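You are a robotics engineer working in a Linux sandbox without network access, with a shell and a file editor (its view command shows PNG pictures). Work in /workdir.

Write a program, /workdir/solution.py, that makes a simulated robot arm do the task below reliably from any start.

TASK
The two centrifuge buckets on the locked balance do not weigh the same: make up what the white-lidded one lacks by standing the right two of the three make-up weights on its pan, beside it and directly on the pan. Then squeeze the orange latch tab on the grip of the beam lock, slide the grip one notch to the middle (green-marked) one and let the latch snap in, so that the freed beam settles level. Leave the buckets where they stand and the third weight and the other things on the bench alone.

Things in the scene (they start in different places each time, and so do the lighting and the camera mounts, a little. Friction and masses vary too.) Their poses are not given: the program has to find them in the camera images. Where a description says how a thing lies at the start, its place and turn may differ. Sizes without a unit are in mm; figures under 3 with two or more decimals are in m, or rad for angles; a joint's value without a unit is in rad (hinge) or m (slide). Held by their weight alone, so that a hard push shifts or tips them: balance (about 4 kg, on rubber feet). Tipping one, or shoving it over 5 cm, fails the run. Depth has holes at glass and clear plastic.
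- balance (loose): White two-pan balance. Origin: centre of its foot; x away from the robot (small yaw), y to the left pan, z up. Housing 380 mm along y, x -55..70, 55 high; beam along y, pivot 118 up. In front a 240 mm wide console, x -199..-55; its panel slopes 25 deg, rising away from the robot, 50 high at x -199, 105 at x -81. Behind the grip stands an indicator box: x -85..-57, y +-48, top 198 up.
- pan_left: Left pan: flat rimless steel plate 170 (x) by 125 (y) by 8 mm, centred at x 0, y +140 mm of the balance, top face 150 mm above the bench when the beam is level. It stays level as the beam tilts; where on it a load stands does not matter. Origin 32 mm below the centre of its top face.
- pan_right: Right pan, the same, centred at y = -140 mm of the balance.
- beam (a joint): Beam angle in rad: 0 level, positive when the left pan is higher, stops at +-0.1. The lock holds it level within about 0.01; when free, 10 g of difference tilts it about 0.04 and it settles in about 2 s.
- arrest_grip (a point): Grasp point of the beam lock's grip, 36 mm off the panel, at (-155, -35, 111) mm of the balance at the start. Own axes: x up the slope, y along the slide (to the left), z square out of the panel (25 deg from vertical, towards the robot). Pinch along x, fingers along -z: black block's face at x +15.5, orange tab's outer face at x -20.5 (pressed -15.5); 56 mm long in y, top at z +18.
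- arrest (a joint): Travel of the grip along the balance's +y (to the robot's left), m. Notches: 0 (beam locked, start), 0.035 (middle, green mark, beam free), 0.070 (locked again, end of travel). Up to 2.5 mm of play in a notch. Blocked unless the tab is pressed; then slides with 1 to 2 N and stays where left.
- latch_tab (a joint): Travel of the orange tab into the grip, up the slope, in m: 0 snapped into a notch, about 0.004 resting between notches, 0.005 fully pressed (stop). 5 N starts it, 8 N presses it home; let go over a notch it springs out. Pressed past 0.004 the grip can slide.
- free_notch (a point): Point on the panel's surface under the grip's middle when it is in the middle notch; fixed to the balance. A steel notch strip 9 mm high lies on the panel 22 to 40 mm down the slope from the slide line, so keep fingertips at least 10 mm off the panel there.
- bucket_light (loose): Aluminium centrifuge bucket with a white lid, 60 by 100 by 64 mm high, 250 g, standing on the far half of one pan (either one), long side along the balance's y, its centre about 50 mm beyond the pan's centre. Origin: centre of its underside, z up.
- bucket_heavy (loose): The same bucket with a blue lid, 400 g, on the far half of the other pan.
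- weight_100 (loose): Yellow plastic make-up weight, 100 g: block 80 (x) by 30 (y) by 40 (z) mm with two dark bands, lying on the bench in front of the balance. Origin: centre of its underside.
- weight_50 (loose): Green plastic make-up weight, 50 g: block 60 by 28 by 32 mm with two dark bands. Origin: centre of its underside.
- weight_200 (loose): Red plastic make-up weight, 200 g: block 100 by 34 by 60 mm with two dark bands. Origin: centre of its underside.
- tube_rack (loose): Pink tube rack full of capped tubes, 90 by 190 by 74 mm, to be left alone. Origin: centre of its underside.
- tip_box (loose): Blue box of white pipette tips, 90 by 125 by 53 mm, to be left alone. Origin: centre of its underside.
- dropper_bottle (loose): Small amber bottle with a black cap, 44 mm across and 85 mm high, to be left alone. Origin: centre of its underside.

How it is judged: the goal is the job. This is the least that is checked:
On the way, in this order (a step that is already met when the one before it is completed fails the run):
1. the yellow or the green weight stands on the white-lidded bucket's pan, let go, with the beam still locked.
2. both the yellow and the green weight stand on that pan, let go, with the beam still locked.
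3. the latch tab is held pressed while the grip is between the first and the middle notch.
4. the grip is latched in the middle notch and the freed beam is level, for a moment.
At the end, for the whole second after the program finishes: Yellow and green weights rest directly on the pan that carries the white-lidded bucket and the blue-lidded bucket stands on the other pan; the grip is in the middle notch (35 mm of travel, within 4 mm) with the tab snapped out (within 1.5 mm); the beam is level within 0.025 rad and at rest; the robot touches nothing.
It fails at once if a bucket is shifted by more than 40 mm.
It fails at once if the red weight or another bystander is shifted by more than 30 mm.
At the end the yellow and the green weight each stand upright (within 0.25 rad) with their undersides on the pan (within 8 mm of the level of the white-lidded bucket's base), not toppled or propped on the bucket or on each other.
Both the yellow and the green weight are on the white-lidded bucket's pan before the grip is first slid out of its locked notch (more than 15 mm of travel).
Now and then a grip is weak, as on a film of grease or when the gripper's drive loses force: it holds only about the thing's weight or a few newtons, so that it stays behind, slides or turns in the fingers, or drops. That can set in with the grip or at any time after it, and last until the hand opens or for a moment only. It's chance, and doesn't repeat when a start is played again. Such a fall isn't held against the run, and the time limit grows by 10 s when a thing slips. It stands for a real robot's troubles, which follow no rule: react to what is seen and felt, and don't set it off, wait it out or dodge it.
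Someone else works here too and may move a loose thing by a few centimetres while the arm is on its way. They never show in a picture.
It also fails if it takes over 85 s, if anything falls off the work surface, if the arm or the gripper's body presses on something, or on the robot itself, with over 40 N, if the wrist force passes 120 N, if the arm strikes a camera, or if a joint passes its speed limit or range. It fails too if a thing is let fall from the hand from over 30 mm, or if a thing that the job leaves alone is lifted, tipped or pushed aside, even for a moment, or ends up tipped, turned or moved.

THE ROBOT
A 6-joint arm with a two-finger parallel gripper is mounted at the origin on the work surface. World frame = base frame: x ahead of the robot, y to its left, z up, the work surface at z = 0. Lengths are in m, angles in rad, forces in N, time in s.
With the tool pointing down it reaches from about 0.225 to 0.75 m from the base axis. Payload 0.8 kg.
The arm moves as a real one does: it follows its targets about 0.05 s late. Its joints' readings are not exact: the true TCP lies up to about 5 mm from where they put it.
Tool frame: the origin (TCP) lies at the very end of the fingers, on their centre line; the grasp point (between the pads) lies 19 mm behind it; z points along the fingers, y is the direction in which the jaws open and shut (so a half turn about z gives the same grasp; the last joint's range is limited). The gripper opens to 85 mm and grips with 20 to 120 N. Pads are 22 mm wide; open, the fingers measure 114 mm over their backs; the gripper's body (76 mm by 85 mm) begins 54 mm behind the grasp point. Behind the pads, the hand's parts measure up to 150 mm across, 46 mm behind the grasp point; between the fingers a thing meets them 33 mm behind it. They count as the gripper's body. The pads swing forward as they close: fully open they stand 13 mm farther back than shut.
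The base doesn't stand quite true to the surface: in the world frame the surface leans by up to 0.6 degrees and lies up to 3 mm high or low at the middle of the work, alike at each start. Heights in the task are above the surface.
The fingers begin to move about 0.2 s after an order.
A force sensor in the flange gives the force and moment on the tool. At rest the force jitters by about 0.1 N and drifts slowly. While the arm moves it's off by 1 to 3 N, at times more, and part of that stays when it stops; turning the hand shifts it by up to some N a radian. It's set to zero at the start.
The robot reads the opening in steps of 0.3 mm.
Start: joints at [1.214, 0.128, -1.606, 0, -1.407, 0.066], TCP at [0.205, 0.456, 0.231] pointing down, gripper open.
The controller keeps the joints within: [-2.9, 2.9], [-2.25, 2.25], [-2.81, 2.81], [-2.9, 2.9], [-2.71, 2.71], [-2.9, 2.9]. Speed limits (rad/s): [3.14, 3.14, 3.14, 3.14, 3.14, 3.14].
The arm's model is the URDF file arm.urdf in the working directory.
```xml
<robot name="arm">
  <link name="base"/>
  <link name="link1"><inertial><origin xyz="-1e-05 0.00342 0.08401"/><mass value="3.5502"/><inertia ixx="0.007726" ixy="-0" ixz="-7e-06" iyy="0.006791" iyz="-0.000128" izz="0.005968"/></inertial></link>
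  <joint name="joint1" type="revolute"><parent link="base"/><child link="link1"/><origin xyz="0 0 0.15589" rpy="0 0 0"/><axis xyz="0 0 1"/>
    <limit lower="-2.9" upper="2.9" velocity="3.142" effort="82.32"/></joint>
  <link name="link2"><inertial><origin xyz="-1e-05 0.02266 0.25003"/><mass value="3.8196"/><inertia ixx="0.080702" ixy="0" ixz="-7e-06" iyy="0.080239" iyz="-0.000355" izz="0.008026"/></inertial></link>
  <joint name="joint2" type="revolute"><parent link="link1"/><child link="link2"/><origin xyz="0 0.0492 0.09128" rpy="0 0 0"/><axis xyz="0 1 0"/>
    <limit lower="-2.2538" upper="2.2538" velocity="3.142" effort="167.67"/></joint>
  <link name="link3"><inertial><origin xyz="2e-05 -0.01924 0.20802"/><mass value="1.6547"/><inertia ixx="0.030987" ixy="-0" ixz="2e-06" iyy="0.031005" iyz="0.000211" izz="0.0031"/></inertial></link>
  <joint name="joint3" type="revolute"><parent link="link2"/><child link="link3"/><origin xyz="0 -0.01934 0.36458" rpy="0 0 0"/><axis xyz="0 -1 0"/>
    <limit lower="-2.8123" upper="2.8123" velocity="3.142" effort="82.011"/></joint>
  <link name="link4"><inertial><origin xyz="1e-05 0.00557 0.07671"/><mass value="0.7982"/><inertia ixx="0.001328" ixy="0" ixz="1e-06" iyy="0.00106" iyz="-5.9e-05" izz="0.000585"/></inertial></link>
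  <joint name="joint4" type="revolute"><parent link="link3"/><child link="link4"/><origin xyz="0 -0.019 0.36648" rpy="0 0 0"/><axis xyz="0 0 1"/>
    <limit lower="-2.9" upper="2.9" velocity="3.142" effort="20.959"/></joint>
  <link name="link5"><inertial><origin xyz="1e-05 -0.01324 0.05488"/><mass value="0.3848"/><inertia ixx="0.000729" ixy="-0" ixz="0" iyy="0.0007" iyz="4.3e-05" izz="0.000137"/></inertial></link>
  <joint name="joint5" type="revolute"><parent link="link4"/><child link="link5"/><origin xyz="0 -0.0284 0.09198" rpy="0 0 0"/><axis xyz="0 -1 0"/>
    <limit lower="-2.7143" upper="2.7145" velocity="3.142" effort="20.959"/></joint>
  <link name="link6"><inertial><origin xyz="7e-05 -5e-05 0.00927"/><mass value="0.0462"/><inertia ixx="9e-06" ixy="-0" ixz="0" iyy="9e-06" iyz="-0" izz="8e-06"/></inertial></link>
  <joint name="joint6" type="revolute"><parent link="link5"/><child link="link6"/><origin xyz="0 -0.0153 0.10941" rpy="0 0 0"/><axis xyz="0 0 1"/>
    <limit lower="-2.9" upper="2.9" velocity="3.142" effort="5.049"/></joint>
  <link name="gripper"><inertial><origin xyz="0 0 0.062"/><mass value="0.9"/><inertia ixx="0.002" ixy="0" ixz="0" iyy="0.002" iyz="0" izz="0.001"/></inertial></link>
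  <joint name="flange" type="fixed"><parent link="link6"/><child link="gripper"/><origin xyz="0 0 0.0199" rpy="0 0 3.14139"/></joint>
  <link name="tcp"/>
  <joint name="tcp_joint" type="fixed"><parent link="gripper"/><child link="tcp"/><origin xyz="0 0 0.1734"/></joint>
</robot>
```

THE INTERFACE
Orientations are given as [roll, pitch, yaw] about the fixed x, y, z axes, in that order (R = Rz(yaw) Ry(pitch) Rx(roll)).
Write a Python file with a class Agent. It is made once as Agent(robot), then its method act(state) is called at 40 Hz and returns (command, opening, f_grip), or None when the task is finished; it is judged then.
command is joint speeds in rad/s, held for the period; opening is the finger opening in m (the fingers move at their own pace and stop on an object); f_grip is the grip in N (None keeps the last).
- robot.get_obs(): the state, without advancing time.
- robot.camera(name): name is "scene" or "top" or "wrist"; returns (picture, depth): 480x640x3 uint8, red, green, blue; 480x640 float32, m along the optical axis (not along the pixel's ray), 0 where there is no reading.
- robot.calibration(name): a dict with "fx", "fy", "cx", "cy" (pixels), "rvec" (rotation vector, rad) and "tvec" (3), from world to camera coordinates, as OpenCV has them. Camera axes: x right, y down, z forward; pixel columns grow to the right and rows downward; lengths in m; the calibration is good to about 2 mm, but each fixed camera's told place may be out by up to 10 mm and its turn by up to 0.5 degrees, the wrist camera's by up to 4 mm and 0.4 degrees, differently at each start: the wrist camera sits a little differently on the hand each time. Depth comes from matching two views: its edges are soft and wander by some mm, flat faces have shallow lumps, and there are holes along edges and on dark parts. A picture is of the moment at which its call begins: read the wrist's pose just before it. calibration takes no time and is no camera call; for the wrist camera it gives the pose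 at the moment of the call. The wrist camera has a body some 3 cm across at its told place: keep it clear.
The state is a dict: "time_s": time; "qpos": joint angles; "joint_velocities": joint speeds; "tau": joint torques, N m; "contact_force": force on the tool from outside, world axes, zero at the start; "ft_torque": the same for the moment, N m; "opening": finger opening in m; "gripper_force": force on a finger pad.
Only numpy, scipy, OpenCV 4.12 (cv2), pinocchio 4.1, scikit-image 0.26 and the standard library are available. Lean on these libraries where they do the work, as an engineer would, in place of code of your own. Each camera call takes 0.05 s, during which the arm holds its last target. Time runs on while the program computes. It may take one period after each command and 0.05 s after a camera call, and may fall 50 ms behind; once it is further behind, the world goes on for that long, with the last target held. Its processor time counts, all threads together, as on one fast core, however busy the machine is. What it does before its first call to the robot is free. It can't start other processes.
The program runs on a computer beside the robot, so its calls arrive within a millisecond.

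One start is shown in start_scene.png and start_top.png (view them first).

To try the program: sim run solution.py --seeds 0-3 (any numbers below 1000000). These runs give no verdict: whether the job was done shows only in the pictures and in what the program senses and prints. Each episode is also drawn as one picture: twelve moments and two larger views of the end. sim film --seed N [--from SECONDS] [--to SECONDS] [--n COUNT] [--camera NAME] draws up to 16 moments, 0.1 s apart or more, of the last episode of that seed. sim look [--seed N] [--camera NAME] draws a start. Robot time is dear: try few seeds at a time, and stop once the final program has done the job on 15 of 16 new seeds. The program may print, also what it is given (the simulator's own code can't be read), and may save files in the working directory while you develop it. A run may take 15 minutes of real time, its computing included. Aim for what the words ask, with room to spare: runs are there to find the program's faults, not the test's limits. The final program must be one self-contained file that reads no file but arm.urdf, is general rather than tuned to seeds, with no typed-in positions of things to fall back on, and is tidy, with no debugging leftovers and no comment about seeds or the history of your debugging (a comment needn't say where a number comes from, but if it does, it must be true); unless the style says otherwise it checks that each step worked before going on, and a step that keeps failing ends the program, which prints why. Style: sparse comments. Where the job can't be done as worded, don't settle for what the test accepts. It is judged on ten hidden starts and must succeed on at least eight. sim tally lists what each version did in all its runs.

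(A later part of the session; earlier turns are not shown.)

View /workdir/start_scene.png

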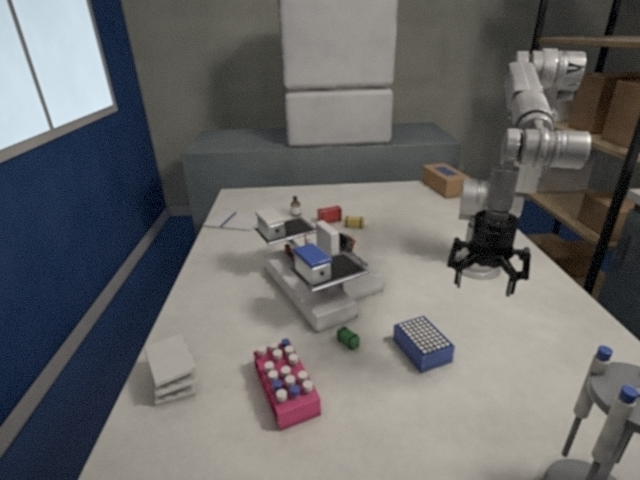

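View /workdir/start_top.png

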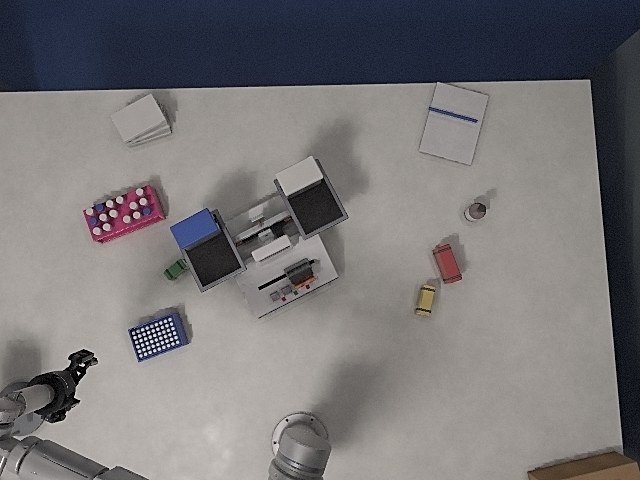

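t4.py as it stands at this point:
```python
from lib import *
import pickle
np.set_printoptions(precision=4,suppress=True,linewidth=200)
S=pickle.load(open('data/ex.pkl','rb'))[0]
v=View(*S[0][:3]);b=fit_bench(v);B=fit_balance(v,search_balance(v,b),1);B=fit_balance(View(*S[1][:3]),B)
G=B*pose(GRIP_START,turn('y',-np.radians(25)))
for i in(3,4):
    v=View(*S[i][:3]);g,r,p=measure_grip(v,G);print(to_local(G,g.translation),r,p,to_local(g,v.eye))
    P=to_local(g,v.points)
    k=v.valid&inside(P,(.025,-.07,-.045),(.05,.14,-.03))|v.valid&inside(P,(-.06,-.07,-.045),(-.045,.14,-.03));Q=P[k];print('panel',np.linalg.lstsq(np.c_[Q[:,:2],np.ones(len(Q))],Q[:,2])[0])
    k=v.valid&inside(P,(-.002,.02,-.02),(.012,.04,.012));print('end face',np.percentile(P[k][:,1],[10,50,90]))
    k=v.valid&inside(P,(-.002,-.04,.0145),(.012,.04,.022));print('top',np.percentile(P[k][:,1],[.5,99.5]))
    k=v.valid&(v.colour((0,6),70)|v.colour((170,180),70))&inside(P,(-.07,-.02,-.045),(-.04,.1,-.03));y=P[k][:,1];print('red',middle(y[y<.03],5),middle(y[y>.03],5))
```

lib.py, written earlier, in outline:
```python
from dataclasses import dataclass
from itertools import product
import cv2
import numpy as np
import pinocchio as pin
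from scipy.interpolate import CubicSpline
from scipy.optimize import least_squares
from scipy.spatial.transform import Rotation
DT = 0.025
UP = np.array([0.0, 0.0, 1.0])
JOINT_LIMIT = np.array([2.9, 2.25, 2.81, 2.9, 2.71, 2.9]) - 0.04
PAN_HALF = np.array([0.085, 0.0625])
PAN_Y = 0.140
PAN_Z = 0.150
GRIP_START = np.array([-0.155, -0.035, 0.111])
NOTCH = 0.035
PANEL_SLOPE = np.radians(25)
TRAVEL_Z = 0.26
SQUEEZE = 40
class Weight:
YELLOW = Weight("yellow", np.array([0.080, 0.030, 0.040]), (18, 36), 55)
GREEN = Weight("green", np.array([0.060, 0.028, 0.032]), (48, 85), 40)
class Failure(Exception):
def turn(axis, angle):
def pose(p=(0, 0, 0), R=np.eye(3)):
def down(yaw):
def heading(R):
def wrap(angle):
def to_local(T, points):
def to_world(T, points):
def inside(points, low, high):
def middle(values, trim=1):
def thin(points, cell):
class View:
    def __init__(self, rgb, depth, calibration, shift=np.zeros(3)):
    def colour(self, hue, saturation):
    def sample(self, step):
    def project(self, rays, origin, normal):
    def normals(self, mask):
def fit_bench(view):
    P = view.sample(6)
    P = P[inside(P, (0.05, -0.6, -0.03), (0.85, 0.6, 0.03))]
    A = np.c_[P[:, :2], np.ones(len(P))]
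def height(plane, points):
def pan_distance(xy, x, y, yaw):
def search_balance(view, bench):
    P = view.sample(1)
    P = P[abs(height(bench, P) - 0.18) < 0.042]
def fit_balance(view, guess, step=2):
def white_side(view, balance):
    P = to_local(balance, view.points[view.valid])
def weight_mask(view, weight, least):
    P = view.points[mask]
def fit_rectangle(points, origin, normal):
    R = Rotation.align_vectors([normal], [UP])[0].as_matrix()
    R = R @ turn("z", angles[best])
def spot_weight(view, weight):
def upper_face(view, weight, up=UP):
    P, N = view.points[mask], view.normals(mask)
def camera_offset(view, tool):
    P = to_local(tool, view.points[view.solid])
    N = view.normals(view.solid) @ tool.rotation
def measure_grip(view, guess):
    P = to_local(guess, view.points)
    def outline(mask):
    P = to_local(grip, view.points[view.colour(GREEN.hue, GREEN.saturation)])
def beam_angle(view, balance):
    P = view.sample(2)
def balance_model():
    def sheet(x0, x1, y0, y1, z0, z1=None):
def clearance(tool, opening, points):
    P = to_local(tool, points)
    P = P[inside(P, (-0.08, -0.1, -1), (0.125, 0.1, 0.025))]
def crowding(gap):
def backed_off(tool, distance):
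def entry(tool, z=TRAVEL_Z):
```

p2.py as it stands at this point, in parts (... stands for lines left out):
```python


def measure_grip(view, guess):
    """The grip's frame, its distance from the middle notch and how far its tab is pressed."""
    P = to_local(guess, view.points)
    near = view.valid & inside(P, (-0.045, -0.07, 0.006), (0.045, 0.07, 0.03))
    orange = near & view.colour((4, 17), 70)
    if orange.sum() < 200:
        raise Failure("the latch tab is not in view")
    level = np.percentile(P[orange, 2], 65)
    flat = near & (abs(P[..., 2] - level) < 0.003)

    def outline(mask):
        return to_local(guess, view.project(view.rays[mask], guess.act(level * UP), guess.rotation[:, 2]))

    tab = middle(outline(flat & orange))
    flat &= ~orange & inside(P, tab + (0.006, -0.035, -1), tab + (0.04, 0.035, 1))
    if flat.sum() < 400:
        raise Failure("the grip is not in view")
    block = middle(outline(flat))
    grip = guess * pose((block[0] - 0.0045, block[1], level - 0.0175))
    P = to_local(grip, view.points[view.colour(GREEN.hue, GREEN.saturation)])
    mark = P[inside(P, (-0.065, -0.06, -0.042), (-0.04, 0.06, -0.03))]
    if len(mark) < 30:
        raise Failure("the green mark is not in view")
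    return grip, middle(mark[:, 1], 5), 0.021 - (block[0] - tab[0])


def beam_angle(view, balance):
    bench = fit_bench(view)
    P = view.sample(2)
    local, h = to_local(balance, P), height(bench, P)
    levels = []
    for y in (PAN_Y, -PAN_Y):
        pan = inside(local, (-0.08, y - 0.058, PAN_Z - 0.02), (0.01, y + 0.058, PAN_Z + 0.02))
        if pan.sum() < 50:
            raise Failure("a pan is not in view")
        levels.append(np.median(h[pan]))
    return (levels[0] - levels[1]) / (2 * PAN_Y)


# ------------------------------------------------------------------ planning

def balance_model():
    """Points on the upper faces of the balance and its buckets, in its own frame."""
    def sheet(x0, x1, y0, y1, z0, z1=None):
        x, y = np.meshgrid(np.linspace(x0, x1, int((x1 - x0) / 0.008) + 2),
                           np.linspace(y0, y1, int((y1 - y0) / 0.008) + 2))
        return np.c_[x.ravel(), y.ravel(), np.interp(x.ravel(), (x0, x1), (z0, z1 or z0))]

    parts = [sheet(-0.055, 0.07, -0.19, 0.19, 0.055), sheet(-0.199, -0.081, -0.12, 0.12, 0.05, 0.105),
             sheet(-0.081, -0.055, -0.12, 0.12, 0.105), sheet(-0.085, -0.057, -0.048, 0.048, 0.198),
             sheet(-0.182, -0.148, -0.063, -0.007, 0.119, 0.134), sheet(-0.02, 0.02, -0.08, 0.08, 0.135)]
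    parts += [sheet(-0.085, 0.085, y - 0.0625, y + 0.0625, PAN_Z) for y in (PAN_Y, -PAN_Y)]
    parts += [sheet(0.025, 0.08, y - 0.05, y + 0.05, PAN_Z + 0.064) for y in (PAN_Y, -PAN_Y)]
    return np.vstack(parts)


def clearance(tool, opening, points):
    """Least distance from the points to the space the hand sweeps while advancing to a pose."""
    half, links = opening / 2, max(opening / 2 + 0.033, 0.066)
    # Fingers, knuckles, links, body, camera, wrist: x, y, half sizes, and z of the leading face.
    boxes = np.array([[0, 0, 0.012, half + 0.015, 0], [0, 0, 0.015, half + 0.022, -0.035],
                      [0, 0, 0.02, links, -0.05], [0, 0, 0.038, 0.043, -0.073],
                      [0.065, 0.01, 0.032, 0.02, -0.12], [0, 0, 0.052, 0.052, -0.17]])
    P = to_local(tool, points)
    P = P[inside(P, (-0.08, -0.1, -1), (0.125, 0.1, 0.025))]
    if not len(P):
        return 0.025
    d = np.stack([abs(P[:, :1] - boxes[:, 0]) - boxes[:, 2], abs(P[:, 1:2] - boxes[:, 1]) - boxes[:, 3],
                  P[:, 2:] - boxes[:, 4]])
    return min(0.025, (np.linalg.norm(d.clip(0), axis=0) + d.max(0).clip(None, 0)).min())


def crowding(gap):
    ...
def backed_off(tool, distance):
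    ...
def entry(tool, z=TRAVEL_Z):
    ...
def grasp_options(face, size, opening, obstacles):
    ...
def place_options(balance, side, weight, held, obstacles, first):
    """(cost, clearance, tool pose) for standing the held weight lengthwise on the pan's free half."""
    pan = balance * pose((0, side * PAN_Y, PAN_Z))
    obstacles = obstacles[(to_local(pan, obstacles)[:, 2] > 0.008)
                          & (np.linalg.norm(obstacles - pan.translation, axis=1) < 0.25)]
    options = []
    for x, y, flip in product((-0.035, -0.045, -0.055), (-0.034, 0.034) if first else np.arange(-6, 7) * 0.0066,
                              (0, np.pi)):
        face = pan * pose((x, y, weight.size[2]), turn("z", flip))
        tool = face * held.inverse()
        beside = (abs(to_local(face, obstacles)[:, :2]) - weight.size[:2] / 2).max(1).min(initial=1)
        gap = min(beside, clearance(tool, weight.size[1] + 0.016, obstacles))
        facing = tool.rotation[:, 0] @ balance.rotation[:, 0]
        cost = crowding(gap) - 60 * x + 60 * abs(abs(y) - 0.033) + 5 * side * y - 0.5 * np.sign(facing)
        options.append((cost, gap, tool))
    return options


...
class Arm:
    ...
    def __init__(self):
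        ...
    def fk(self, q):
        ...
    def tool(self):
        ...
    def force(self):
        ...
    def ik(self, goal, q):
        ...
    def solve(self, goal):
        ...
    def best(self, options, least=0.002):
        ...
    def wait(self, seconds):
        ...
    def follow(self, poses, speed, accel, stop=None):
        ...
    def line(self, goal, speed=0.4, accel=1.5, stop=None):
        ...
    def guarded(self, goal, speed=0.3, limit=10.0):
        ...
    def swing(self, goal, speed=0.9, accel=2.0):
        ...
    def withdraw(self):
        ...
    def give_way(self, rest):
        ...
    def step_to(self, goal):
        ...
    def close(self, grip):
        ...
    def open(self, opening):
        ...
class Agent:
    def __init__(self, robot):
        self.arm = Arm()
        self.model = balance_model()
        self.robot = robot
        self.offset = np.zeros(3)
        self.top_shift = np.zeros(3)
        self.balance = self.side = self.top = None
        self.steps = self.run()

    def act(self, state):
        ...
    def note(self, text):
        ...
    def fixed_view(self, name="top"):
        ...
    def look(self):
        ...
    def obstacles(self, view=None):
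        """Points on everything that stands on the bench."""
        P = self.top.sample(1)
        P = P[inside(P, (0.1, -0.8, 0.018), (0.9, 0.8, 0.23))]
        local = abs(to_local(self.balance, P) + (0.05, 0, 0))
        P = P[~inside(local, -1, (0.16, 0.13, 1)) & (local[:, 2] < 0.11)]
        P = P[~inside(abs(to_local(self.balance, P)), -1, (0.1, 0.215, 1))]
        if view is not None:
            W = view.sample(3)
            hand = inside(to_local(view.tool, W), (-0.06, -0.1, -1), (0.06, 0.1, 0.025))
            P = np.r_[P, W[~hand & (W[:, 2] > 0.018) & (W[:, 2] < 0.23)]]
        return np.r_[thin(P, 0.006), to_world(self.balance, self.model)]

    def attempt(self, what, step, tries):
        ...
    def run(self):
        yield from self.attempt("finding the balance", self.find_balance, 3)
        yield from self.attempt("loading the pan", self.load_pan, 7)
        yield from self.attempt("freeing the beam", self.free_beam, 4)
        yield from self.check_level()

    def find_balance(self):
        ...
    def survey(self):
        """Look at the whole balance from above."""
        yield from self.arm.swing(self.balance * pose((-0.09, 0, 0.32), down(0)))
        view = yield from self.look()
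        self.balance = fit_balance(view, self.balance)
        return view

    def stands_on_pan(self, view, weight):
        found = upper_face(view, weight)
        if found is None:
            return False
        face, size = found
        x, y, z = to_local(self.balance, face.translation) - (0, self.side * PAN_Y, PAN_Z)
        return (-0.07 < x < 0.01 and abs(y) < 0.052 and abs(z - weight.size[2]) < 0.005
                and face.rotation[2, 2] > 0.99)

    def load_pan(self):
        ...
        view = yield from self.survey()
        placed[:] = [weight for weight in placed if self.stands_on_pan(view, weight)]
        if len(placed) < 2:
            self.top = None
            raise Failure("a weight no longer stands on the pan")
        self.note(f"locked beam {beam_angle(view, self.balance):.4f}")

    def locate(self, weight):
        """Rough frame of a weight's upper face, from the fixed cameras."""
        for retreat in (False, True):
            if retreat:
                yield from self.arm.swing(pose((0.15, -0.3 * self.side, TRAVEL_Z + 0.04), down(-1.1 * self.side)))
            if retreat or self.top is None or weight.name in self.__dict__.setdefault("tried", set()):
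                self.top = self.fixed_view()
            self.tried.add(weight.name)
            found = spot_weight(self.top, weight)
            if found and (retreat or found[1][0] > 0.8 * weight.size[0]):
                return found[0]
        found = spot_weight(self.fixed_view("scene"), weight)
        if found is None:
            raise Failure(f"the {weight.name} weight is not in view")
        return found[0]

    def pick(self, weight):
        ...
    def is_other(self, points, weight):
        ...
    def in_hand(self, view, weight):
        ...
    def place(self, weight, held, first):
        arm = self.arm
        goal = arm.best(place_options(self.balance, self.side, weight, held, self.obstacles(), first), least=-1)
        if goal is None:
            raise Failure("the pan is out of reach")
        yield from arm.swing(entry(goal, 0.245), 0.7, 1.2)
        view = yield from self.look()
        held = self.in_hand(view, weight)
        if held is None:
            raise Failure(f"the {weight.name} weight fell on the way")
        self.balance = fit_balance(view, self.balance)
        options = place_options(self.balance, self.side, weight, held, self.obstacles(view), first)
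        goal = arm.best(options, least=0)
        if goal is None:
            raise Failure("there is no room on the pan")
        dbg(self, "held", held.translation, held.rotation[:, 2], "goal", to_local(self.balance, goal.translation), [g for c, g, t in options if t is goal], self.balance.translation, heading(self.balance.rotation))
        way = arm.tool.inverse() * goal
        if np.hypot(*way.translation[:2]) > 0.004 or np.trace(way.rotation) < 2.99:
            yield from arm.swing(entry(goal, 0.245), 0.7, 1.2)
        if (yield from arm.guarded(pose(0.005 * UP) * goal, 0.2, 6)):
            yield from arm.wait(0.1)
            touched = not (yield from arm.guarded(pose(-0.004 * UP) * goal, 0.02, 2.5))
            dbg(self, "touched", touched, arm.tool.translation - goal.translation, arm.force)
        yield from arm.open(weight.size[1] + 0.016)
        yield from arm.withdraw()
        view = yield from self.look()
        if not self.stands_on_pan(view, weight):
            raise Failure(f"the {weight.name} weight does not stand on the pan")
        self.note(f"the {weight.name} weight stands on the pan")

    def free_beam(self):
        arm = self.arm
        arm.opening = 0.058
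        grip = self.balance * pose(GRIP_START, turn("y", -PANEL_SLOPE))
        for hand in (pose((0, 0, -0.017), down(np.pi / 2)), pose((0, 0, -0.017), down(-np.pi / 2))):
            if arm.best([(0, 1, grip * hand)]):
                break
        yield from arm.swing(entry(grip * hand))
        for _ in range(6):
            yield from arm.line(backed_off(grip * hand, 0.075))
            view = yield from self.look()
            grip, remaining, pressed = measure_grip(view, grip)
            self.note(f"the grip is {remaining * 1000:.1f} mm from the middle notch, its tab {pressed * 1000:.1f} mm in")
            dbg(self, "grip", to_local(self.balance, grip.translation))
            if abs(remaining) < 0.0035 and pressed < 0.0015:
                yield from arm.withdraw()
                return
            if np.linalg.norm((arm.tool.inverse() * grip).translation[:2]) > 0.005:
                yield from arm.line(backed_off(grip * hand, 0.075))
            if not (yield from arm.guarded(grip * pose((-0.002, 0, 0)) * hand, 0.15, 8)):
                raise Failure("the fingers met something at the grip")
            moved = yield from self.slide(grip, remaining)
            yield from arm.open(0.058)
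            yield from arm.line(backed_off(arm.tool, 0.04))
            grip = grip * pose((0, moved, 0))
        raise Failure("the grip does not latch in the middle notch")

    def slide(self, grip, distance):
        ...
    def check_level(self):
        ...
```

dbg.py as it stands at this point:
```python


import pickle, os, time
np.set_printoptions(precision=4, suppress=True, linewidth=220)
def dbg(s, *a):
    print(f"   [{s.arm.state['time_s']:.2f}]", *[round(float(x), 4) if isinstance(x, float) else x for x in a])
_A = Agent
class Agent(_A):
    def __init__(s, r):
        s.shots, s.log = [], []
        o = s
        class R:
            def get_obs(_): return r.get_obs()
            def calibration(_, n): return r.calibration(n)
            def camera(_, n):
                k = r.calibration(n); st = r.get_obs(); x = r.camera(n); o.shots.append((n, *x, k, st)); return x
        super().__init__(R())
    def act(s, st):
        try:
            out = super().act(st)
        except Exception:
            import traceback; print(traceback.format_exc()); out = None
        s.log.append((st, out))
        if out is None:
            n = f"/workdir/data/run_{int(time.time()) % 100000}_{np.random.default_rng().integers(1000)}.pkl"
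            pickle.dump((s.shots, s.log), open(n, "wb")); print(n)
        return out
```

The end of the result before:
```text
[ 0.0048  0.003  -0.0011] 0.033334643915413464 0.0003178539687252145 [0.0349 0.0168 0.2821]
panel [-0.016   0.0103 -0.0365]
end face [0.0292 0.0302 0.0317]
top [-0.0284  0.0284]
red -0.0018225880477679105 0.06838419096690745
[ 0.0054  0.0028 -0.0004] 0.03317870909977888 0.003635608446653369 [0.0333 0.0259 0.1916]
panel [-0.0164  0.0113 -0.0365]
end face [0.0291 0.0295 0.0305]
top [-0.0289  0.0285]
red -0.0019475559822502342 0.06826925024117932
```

```bash
cd /workdir; python3 - <<'E'
s=open('p2.py').read()
a=s.index("def measure_grip");b=s.index("def beam_angle")
s=s[:a]+'''def largest_patch(mask, width):
    mask = cv2.morphologyEx(mask.astype(np.uint8), cv2.MORPH_CLOSE, np.ones((3, 3), np.uint8))
    mask = cv2.morphologyEx(mask, cv2.MORPH_OPEN, np.ones((width, width), np.uint8))
    count, labels, stats, _ = cv2.connectedComponentsWithStats(mask)
    return labels == 1 + stats[1:, cv2.CC_STAT_AREA].argmax() if count > 1 else mask > 0


def measure_grip(view, guess):
    """The grip's frame, its distance from the green mark and how far its tab is pressed."""
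    P = to_local(guess, view.points)
    near = view.valid & inside(P, (-0.05, -0.075, 0.006), (0.05, 0.075, 0.03))
    orange = view.colour((4, 17), 60)
    if (near & orange).sum() < 200:
        raise Failure("the latch tab is not in view")
    level = np.percentile(P[near & orange, 2], 65)
    flat = near & (abs(P[..., 2] - level) < 0.003)

    def centre(mask, z):
        if mask.sum() < 30:
            raise Failure("the grip or its green mark is not in view")
        spots = view.project(view.rays[mask], guess.act(z * UP), guess.rotation[:, 2])
        return middle(to_local(guess, spots), 3)

    tab = centre(largest_patch(flat & orange, 5), level)
    block = centre(largest_patch(flat & ~orange & (P[..., 0] > tab[0] + 0.005), 11), level)
    green = view.colour(GREEN.hue, GREEN.saturation) & inside(P, block + (-0.07, -0.06, -0.06), block - (0.04, -0.06, 0.045))
    mark = centre(largest_patch(green, 3), level - 0.054)
    return guess * pose(block - (0.0045, 0, 0.018)), mark[1] - block[1], 0.021 - (block[0] - tab[0])


'''+s[b:]
s=s.replace("""[0, 0, 0.015, half + 0.022, -0.035],
                      [0, 0, 0.02, links, -0.05]""","""[0, 0, 0.02, half + 0.02, -0.038],
                      [0, 0, 0.015, links, -0.05]""")
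s=s.replace('''def balance_model():
    """Points on the upper faces of the balance and its buckets, in its own frame."""
    def sheet(x0, x1, y0, y1, z0, z1=None):
        x, y = np.meshgrid(np.linspace(x0, x1, int((x1 - x0) / 0.008) + 2),
                           np.linspace(y0, y1, int((y1 - y0) / 0.008) + 2))
        return np.c_[x.ravel(), y.ravel(), np.interp(x.ravel(), (x0, x1), (z0, z1 or z0))]

''','''def sheet(x0, x1, y0, y1, z0, z1=None):
    """Points on a rectangle that is level or slopes along x."""
    x, y = np.meshgrid(np.linspace(x0, x1, int((x1 - x0) / 0.008) + 2),
                       np.linspace(y0, y1, int((y1 - y0) / 0.008) + 2))
    return np.c_[x.ravel(), y.ravel(), np.interp(x.ravel(), (x0, x1), (z0, z1 or z0))]


def balance_model():
    """Points on the upper faces of the balance and its buckets, in its own frame."""
''')
s=s.replace("(-0.034, 0.034) if first","(-0.032, 0.032) if first")
s=s.replace("cost = crowding(gap) - 60 * x + 60 * abs(abs(y) - 0.033) + 5 * side * y","cost = crowding(gap + 0.004) - 60 * x + 60 * abs(abs(y) - 0.033) + 15 * first * side * y")
s=s.replace("        self.balance = self.side = self.top = None\n","        self.balance = self.side = self.top = self.mark_bias = None\n        self.placed = {}\n        self.tried = set()\n")
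s=s.replace("        return np.r_[thin(P, 0.006), to_world(self.balance, self.model)]","""        known = [self.model]
        for weight, face in self.placed.items():
            x, y, _ = weight.size / 2
            known.append(to_world(face, sheet(-x, x, -y, y, 0)))
        return np.r_[thin(P, 0.006), to_world(self.balance, np.vstack(known))]""")
a=s.index("    def stands_on_pan");b=s.index("    def locate")
s=s[:a]+'''    def confirm(self, view, weight):
        """Record where on the pan a weight stands, or fail."""
        self.placed.pop(weight, None)
        found = upper_face(view, weight)
        if found is not None:
            face = self.balance.inverse() * found[0]
            x, y, z = face.translation - (0, self.side * PAN_Y, PAN_Z)
            dbg(self, "confirm", weight.name, x, y, z, found[1], heading(face.rotation))
            if -0.07 < x < 0.01 and abs(y) < 0.052 and abs(z - weight.size[2]) < 0.005 and face.rotation[2, 2] > 0.99:
                self.placed[weight] = face
                return
        raise Failure(f"the {weight.name} weight does not stand on the pan")

    def load_pan(self):
        for weight in (GREEN, YELLOW):
            if weight not in self.placed:
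                held = yield from self.pick(weight)
                yield from self.place(weight, held, first=not self.placed)
        view = yield from self.survey()
        for weight in (GREEN, YELLOW):
            self.confirm(view, weight)
        dbg(self, "locked beam", beam_angle(view, self.balance), self.balance.translation, heading(self.balance.rotation))

'''+s[b:]
s=s.replace('weight.name in self.__dict__.setdefault("tried", set())','weight in self.tried').replace("self.tried.add(weight.name)","self.tried.add(weight)").replace("retreat or self.top is None or","retreat or")
s=s.replace("""        if not self.stands_on_pan(view, weight):
            raise Failure(f"the {weight.name} weight does not stand on the pan")
""","        self.confirm(view, weight)\n")
s=s.replace("""        for _ in range(6):
            yield from arm.line(backed_off(grip * hand, 0.075))
            view = yield from self.look()
            grip, remaining, pressed = measure_grip(view, grip)
""","""        nudges = iter((0.002, -0.002, 0.004, -0.004, 0))
        for _ in range(5):
            yield from arm.line(backed_off(grip * hand, 0.075))
            view = yield from self.look()
            grip, to_mark, pressed = measure_grip(view, grip)
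            if self.mark_bias is None:
                # The grip starts exactly one notch away, which calibrates this view of it.
                self.mark_bias = np.clip(to_mark - NOTCH, -0.005, 0.005)
            remaining = to_mark - self.mark_bias
            dbg(self, "to_mark", to_mark)
""")
s=s.replace("""            if np.linalg.norm((arm.tool.inverse() * grip)""","""            if abs(remaining) < 0.0015 or self.missed:
                remaining += next(nudges)
            if np.linalg.norm((arm.tool.inverse() * grip)""").replace(" or self.missed","")
s=s.replace("self.free_beam, 4","self.free_beam, 2")
open('p2.py','w').write(s)
s=open('dbg.py').read()
s=s.replace("        if out is None:","        if st['time_s'] > 80 + 10 * ('slip' in str(0)): out = None\n        if out is None:").replace(" + 10 * ('slip' in str(0))"," + 4")
open('dbg.py','w').write(s)
E
cat p1.py p2.py > lib.py; python3 t4.py | grep '^\['; cat p1.py p2.py dbg.py > dev.py; sim run dev.py --seeds 2-4
```

```text
[ 0.005   0.0029 -0.0016] 0.033473327448189705 0.00014888197261961333 [0.0347 0.017  0.2826]
[ 0.0055  0.003  -0.0009] 0.03304598328587413 -6.723466204709705e-05 [0.0332 0.0257 0.1921]
seed 2: ran (34.83 s, 0.88 s of it while the program computed)
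  peaks (forces smoothed over 0.04 s; joint_speed as a share of its limit): {'wrist_N': 9.95, 'joint_speed': 0.74}; upsets: ['weight_100 was moved 19 mm at 15.0 s']
  printed:
      2.4 s  the white lid is on the left pan
       [4.55] face [ 0.3042 -0.3476  0.0326] [0.059  0.0277] way [-0.0021  0.0021  0.2935] 0.5447 tilt [ 0.  0. -1.] gap [0.025]
       [5.92] face [ 0.3056 -0.3465  0.0322] [0.0589 0.0267] way [-0.0017 -0.0004  0.0624] 0.0174 tilt [ 0.  0. -1.] gap [0.025]
       [7.30] width 0.0274 [-3.1706  2.0418 -0.3156] 40.2601
       [7.80] expected [-0.     0.    -0.025] held [ 0.0007 -0.     -0.0254] [-0.003 -0.    -1.   ]
       [10.85] held [ 0.0007 -0.     -0.0254] [-0.0042 -0.     -1.    ] goal [-0.0358  0.108   0.1566] [np.float64(0.010774708379409791)] [ 0.5961 -0.0262 -0.001 ] 0.078
       [12.30] touched True [-0.    -0.    -0.001] [-1.1582 -1.0485  2.4144]
       [13.35] confirm green -0.036 -0.0325 0.032 [0.059  0.0266] -0.0082
     13.3 s  the green weight stands on the pan
       [14.50] face [0.3594 0.2471 0.0402] [0.0774 0.0275] way [0.0034 0.0036 0.2528] 0.0175 tilt [ 0.  0. -1.] gap [0.025]
       [15.57] face [0.3752 0.2394 0.041 ] [0.0774 0.0279] way [-0.0096  0.0147  0.0692] 0.0175 tilt [ 0.  0. -1.] gap [0.025]
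       [16.00] face [0.3753 0.2393 0.041 ] [0.0777 0.0285] way [-0.0001  0.0001  0.07  ] 0.0175 tilt [ 0.  0. -1.] gap [0.025]
       [17.48] width 0.0297 [ 0.3168  0.5964 -0.8109] 39.0287
       [17.98] expected [ 0.    -0.    -0.033] held [ 0.0009  0.     -0.0335] [ 0.001 -0.    -1.   ]
       [20.40] held [ 0.0008 -0.     -0.0335] [-0.0004 -0.     -1.    ] goal [-0.0358  0.173   0.1565] [np.float64(0.012673373166937136)] [ 0.5948 -0.0276 -0.0009] 0.0617
       [21.85] touched True [-0.    -0.    -0.001] [-1.0924 -1.6804  2.0649]
       [22.93] confirm yellow -0.035 0.032 0.04 [0.0769 0.0283] -0.0094
     22.9 s  the yellow weight stands on the pan
       [23.95] confirm green -0.0368 -0.0331 0.032 [0.0568 0.0277] -0.0087
       [23.95] confirm yellow -0.0347 0.0298 0.0398 [0.0768 0.0299] -0.0262
       [23.95] locked beam 0.0012 [ 0.5972 -0.0266 -0.0024] 0.0785
       [26.30] to_mark 0.0318
     26.3 s  the grip is 35.0 mm from the middle notch, its tab 0.4 mm in
       [26.30] grip [-0.1545 -0.0303  0.1112]
       [27.88] latch width 0.0303 [ 8.7495 -0.4945 -2.8344] 34.559
       [29.41] slid 0.035 [0.0003 0.     0.001 ] [ 3.8495 -1.4722  4.3261]
       [30.76] to_mark -0.0044
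     30.8 s  the grip is -1.2 mm from the middle notch, its tab 0.4 mm in
       [30.76] grip [-0.1549  0.005   0.1113]
     33.5 s  done: the beam is free and rests at 0.001 rad
    /workdir/data/run_17176_529.pkl
seed 3: ran (44.57 s, 1.09 s of it while the program computed)
  peaks (forces smoothed over 0.04 s; joint_speed as a share of its limit): {'wrist_N': 10.58, 'joint_speed': 0.74}; upsets: ['weight_100 was moved 25 mm at 1.5 s']
  printed:
      2.6 s  the white lid is on the left pan
       [3.94] face [ 0.3171 -0.3191  0.0338] [0.0579 0.0258] way [-0.003  -0.0038  0.2512] 0.0698 tilt [ 0.  0. -1.] gap [0.025]
       [4.99] face [ 0.3174 -0.3204  0.0347] [0.0582 0.0262] way [ 0.0013 -0.0002  0.0612] 0.0175 tilt [ 0.  0. -1.] gap [0.025]
       [6.34] width 0.0274 [-1.3396 -2.7125 -0.5641] 40.4945
       [6.84] expected [ 0.    -0.    -0.025] held [ 0.001   0.     -0.0254] [ 0.0127 -0.     -0.9999]
       [9.97] held [ 0.0011  0.     -0.0254] [ 0.0106 -0.     -0.9999] goal [-0.0358  0.108   0.1566] [np.float64(0.01018586219107519)] [0.6148 0.0673 0.0013] 0.3617
       [11.74] touched False [-0.    -0.    -0.004] [ 0.6102 -0.91    1.5187]
       [12.79] confirm green -0.0359 -0.0321 0.0325 [0.058  0.0263] -0.0126
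     12.8 s  the green weight stands on the pan
       [14.89] face [0.401  0.3338 0.0417] [0.0742 0.0287] way [0.0166 0.0089 0.2837] 0.4272 tilt [ 0.  0. -1.] gap [0.025]
       [16.14] face [0.4028 0.3355 0.0436] [0.0783 0.0278] way [-0.0007  0.0023  0.0681] 0.0173 tilt [ 0.  0. -1.] gap [0.025]
       [17.59] width 0.0293 [-1.8351  0.1006 -1.3949] 40.2018
       [18.09] expected [-0.     0.    -0.033] held [ 0.0009  0.     -0.0334] [-0.0096 -0.     -1.    ]
     21.0 s  loading the pan: there is no room on the pan
       [25.27] face [0.5222 0.2266 0.1916] [0.1051 0.0361] way [ 0.0144 -0.0081  0.1122] 0.0349 tilt [ 0.4969  0.1468 -0.8553] gap [np.float64(0.013036068303175712)]
       [25.92] face [0.5218 0.2274 0.1917] [0.1026 0.0366] way [-0.0005 -0.0006  0.0696] 0.0175 tilt [ 0.4969  0.1468 -0.8553] gap [np.float64(0.013255621638976046)]
       [27.37] width 0.031 [-0.2119 -2.5249  2.1342] 39.7175
       [27.87] expected [ 0.0099  0.0029 -0.0191] held [-0.0004  0.     -0.0256] [ 0.5124 -0.     -0.8587]
       [29.62] held [-0.0006  0.     -0.0257] [ 0.5115 -0.     -0.8593] goal [-0.0313  0.1796  0.1682] [np.float64(0.007015043343270837)] [ 0.613   0.0661 -0.0001] 0.3546
       [31.32] touched True [-0.     -0.     -0.0005] [ 0.2499 -1.7491  2.8537]
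       [32.42] confirm yellow -0.0305 0.0394 0.0398 [0.1046 0.0305] -0.0054
     32.4 s  the yellow weight stands on the pan
       [33.44] confirm green -0.0371 -0.0331 0.0336 [0.0579 0.0272] 0.0054
       [33.44] confirm yellow -0.0431 0.0395 0.0423 [0.0758 0.0298] -0.0296
       [33.44] locked beam 0.0007 [ 0.6151  0.0678 -0.0003] 0.3613
       [35.89] to_mark 0.032
     35.9 s  the grip is 35.0 mm from the middle notch, its tab 0.3 mm in
       [35.89] grip [-0.1552 -0.0313  0.1113]
       [37.49] latch width 0.0303 [ 9.0556  2.5325 -3.0054] 34.4856
       [39.02] slid 0.035 [0.0004 0.0001 0.0008] [3.8905 0.5617 5.0956]
       [40.37] to_mark -0.004
     40.4 s  the grip is -1.0 mm from the middle notch, its tab 0.3 mm in
       [40.37] grip [-0.1554  0.0039  0.1114]
     43.1 s  done: the beam is free and rests at 0.001 rad
    /workdir/data/run_17193_109.pkl
seed 4: ran (15.11 s, 1.06 s of it while the program computed)
  peaks (forces smoothed over 0.04 s; joint_speed as a share of its limit): {'wrist_N': 15.09, 'joint_speed': 0.51}
  printed:
      2.4 s  the white lid is on the left pan
      3.5 s  loading the pan: there is no room to grasp the green weight
      4.3 s  loading the pan: there is no room to grasp the green weight
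      4.7 s  loading the pan: there is no room to grasp the green weight
       [5.71] face [0.425  0.3079 0.0279] [0.0575 0.0263] way [-0.0005  0.0029  0.2963] 0.3145 tilt [ 0.2571  0.     -0.9664] gap [np.float64(0.002538461908454928)]
       [7.08] face [0.4251 0.3091 0.0304] [0.057  0.0262] way [ 0.0009 -0.0011  0.0596] 0.0 tilt [ 0.2571  0.     -0.9664] gap [np.float64(0.0036775258548276263)]
      7.8 s  loading the pan: the fingers met something
       [9.26] face [0.4244 0.3083 0.0292] [0.0574 0.0244] way [0.0022 0.0009 0.2621] 0.0001 tilt [ 0.2571  0.     -0.9664] gap [np.float64(0.002171953162257335)]
       [10.41] face [0.4251 0.3088 0.0304] [0.0576 0.0262] way [ 0.001  -0.0003  0.0611] 0.0001 tilt [ 0.2571  0.     -0.9664] gap [np.float64(0.0033794541206601664)]
     11.3 s  loading the pan: the fingers met something
     12.6 s  loading the pan: there is no room to grasp the green weight
     13.6 s  loading the pan: there is no room to grasp the green weight
    Giving up: loading the pan failed 7 times, last because there is no room to grasp the green weight
    /workdir/data/run_17152_180.pkl
seed 2 drawn, picture: /workdir/pics/film_25_2.png
seed 3 drawn, picture: /workdir/pics/film_25_3.png
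seed 4 drawn, picture: /workdir/pics/film_25_4.png
3 run
```

```bash
cd /workdir; cat > show.py <<'E'
import sys,pickle
from lib import *
S,log=pickle.load(open(sys.argv[1],'rb'));t0,t1=map(float,sys.argv[2:4]);I=[]
for n,im,d,k,st in S:
    if t0<=st['time_s']<=t1:
        v=View(im,d,k);im=im[...,::-1].copy()
        for w,c in((YELLOW,(255,0,255)),(GREEN,(0,255,255))):
            m=v.colour(w.hue,w.saturation).astype('u1');cv2.drawContours(im,cv2.findContours(m,cv2.RETR_EXTERNAL,cv2.CHAIN_APPROX_NONE)[0],-1,c,1)
        cv2.putText(im,f"{n} {st['time_s']:.1f}",(5,20),0,.7,(0,0,255),2);I.append(im)
I=I[:6]
if len(I)%2:I.append(I[0]*0)
cv2.imwrite(sys.argv[4] if len(sys.argv)>4 else 'm.png',np.vstack([np.hstack(I[i:i+2]) for i in range(0,len(I),2)]))
E
python3 show.py data/run_17193_109.pkl 18 26.5; python3 show.py data/run_17152_180.pkl 2 7.5 m2.png
```

View /workdir/m.png

View /workdir/m2.png

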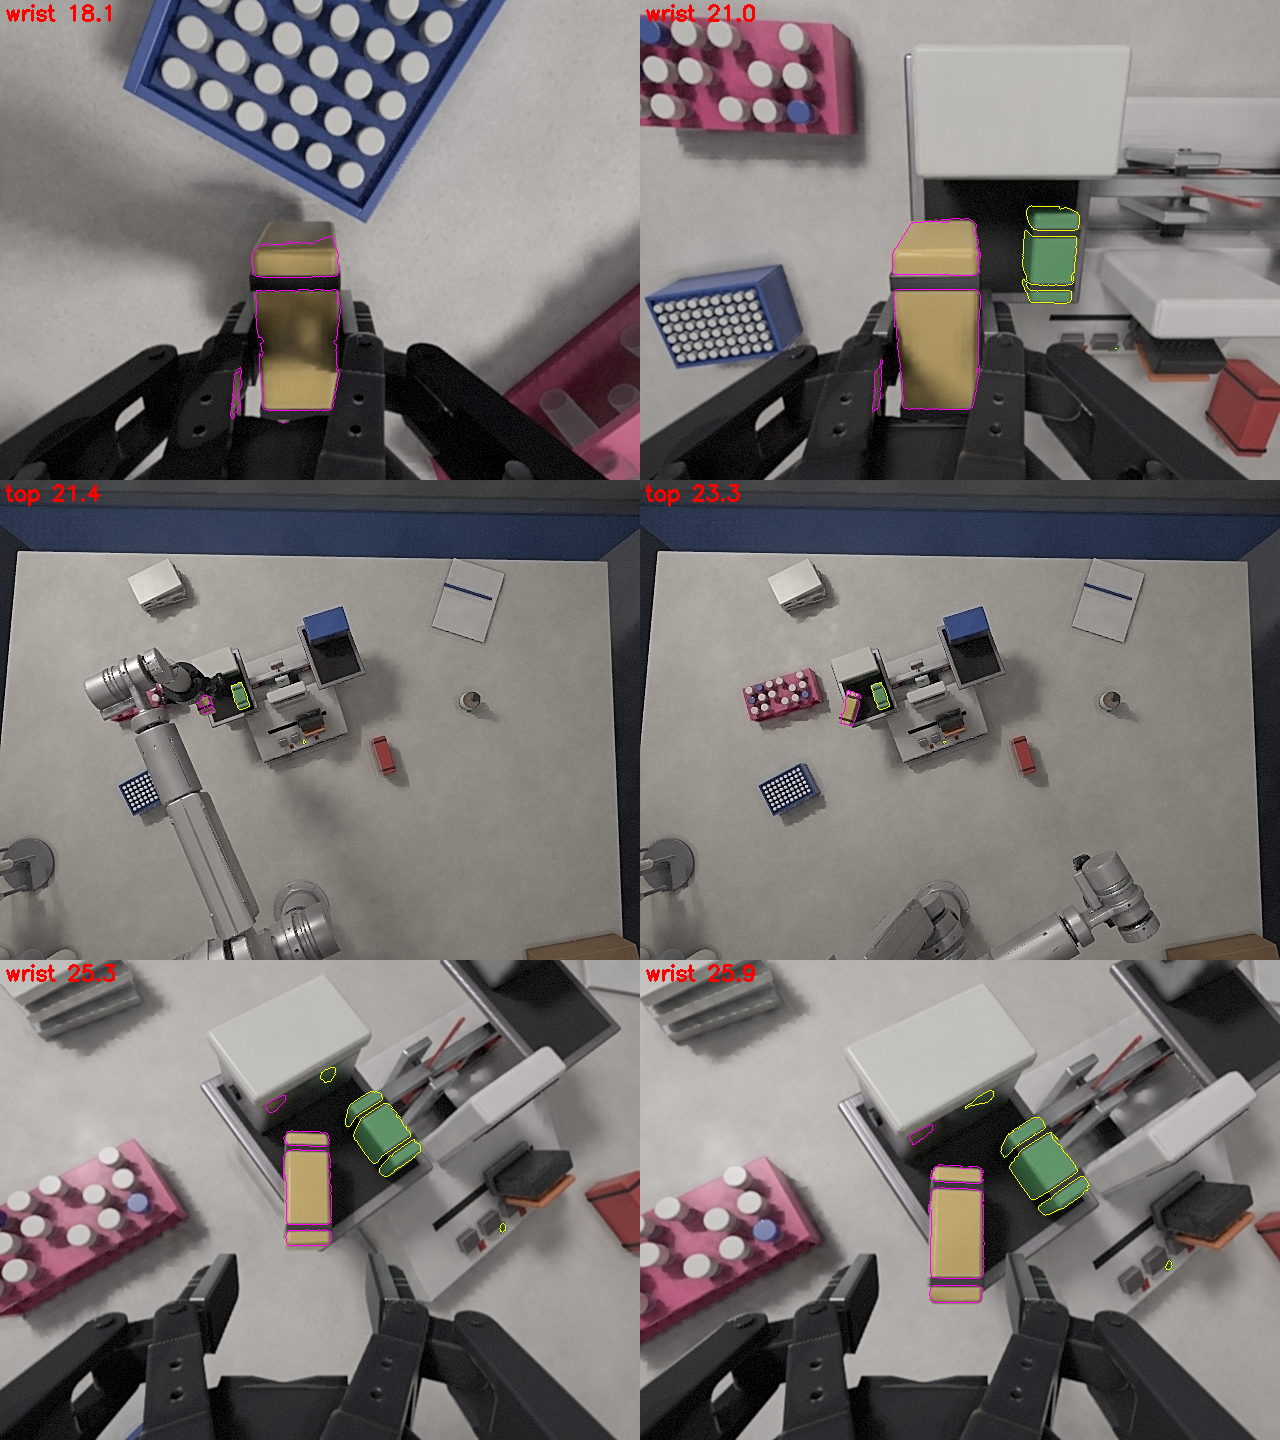

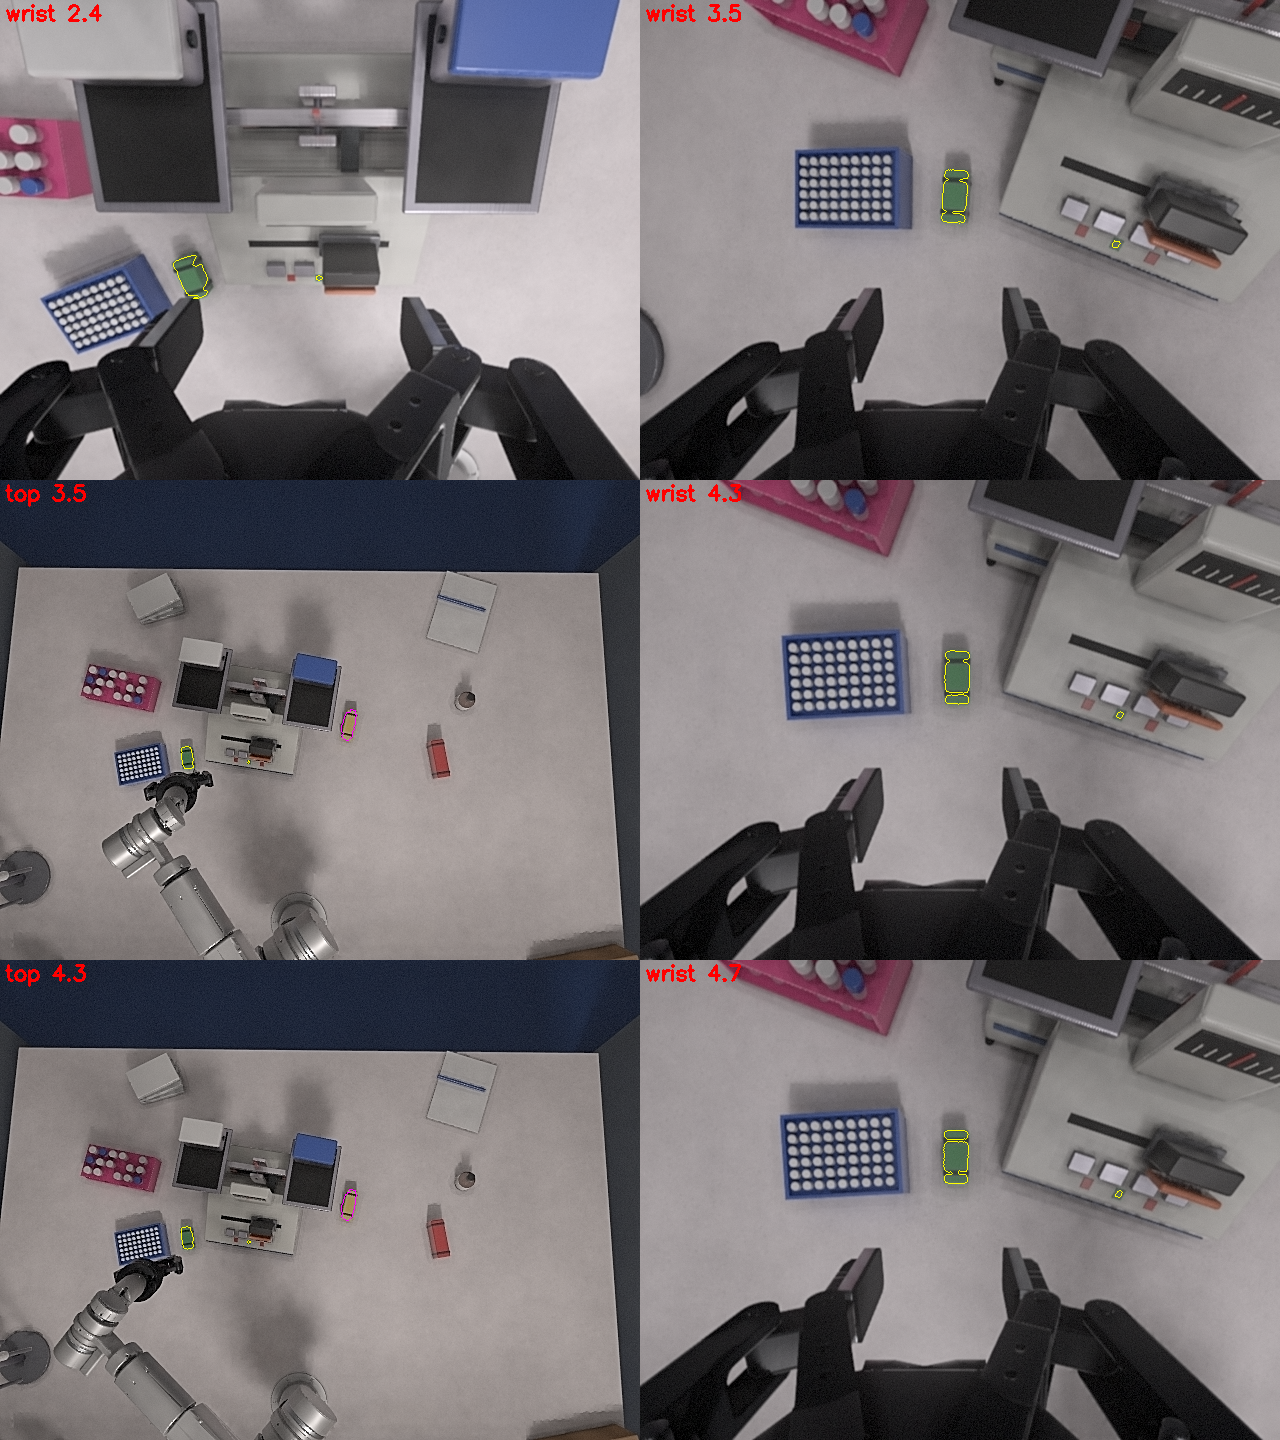

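```bash
cd /workdir; cat > t5.py <<'E'
from lib import *
import pickle
np.set_printoptions(precision=4,suppress=True,linewidth=200)
A=Arm()
S,log=pickle.load(open('data/run_17152_180.pkl','rb'))
for st,o in log:
    if 7.55<st['time_s']<8.0:
        T=A.fk(st['qpos']);print(round(st['time_s'],2),T.translation,T.rotation.T@st['contact_force'],T.rotation.T@st['ft_torque'])
def V(s):
    v=View(*s[1:4]);v.tool=A.fk(s[4]['qpos']);return v
print(camera_offset(V(S[0]),V(S[0]).tool))
s=[s for s in S if 7<s[4]['time_s']<7.3][0];v=V(s)
st=[st for st,o in log if st['time_s']<7.81][-1];T=A.fk(st['qpos'])
def plot(P,i,j,c,col,o=(320,300)):
    c[(o[1]+P[:,j]*3500).astype(int).clip(0,479),(o[0]+P[:,i]*3500).astype(int).clip(0,639)]=col
a=np.full((480,640,3),255,'u1')
W=v.sample(1);H=to_local(v.tool,W);h=H[:,2]<0.005;P=to_local(T,W[~h]);plot(P[abs(P[:,0])<.025],1,2,a,(255,0,0));plot(H[h],1,2,a,(0,0,255))
S,log=pickle.load(open('data/run_17193_109.pkl','rb'))
s=[s for s in S if 20.9<s[4]['time_s']<21.2][0];v=V(s)
b=np.full((480,640,3),255,'u1');P=to_local(v.tool,v.sample(1));plot(P[abs(P[:,1])<.03],0,2,b,(255,0,0),(250,100))
for c,o in((a,(320,300)),(b,(250,100))):
    for i in range(-10,12):cv2.line(c,(o[0]+i*35,0),(o[0]+i*35,479),(200,200,200) if i else (0,0,0));cv2.line(c,(0,o[1]+i*35),(639,o[1]+i*35),(200,200,200) if i else (0,0,0))
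cv2.imwrite('m.png',np.hstack([a,b]))
E
python3 t5.py
```

View /workdir/m.png

```text
7.56 [0.4183 0.3076 0.0364] [ 0.198  -3.9003  0.0641] [ 0.116  -0.1752  0.0339]
7.58 [0.419  0.3075 0.0324] [-0.755  -3.5715  0.675 ] [ 0.1198 -0.1736  0.0308]
7.61 [0.4198 0.3075 0.0286] [ 0.0849 -3.8921  0.1159] [ 0.1166 -0.1711  0.0348]
7.63 [0.4206 0.3075 0.0249] [-0.4258 -4.277   0.7567] [ 0.121  -0.1852  0.0323]
7.66 [0.4213 0.3076 0.0215] [ 0.4088 -4.5916  0.537 ] [ 0.1107 -0.1687  0.0365]
7.68 [0.4221 0.3077 0.0184] [ 0.3195 -3.5403  0.9421] [ 0.1154 -0.1881  0.0352]
7.71 [0.4228 0.3078 0.0156] [ 0.9064 -3.4705  0.5054] [ 0.1138 -0.1655  0.0348]
7.73 [0.4235 0.3079 0.0132] [-0.0497 -3.4     1.0001] [ 0.1189 -0.1746  0.0335]
7.76 [0.4241 0.308  0.0112] [ 0.4423 -3.2268  1.4542] [ 0.1225 -0.1579  0.0337]
7.78 [0.4247 0.3082 0.0096] [ 0.0844 -3.4411  1.058 ] [ 0.1204 -0.1659  0.0331]
7.81 [0.4251 0.3083 0.0085] [-0.1101 -3.4649 -0.3632] [-0.0411 -0.1982  0.0565]
7.83 [0.4254 0.3083 0.008 ] [ -5.4483  -2.9967 -20.018 ] [-1.1213 -0.8577  0.3262]
7.86 [0.4256 0.3083 0.008 ] [ -6.9914  -2.454  -17.413 ] [-1.0634 -1.0882  0.3912]
7.88 [0.4257 0.3084 0.0081] [ -4.3227  -2.2538 -11.9761] [-0.7317 -0.8497  0.3045]
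7.91 [0.4258 0.3085 0.0082] [-4.2489 -3.9718 -8.6444] [-0.4231 -0.7422  0.2599]
7.93 [0.4258 0.3086 0.0084] [-3.5812 -3.9735 -2.899 ] [-0.1212 -0.6285  0.1997]
7.96 [0.4261 0.3088 0.009 ] [-0.3701 -4.6227  1.3921] [ 0.1289 -0.1735  0.034 ]
7.98 [0.4263 0.309  0.0101] [ 0.0119 -4.6463  2.1991] [ 0.1358 -0.1581  0.0389]
[-0.0006 -0.0001  0.    ]
```

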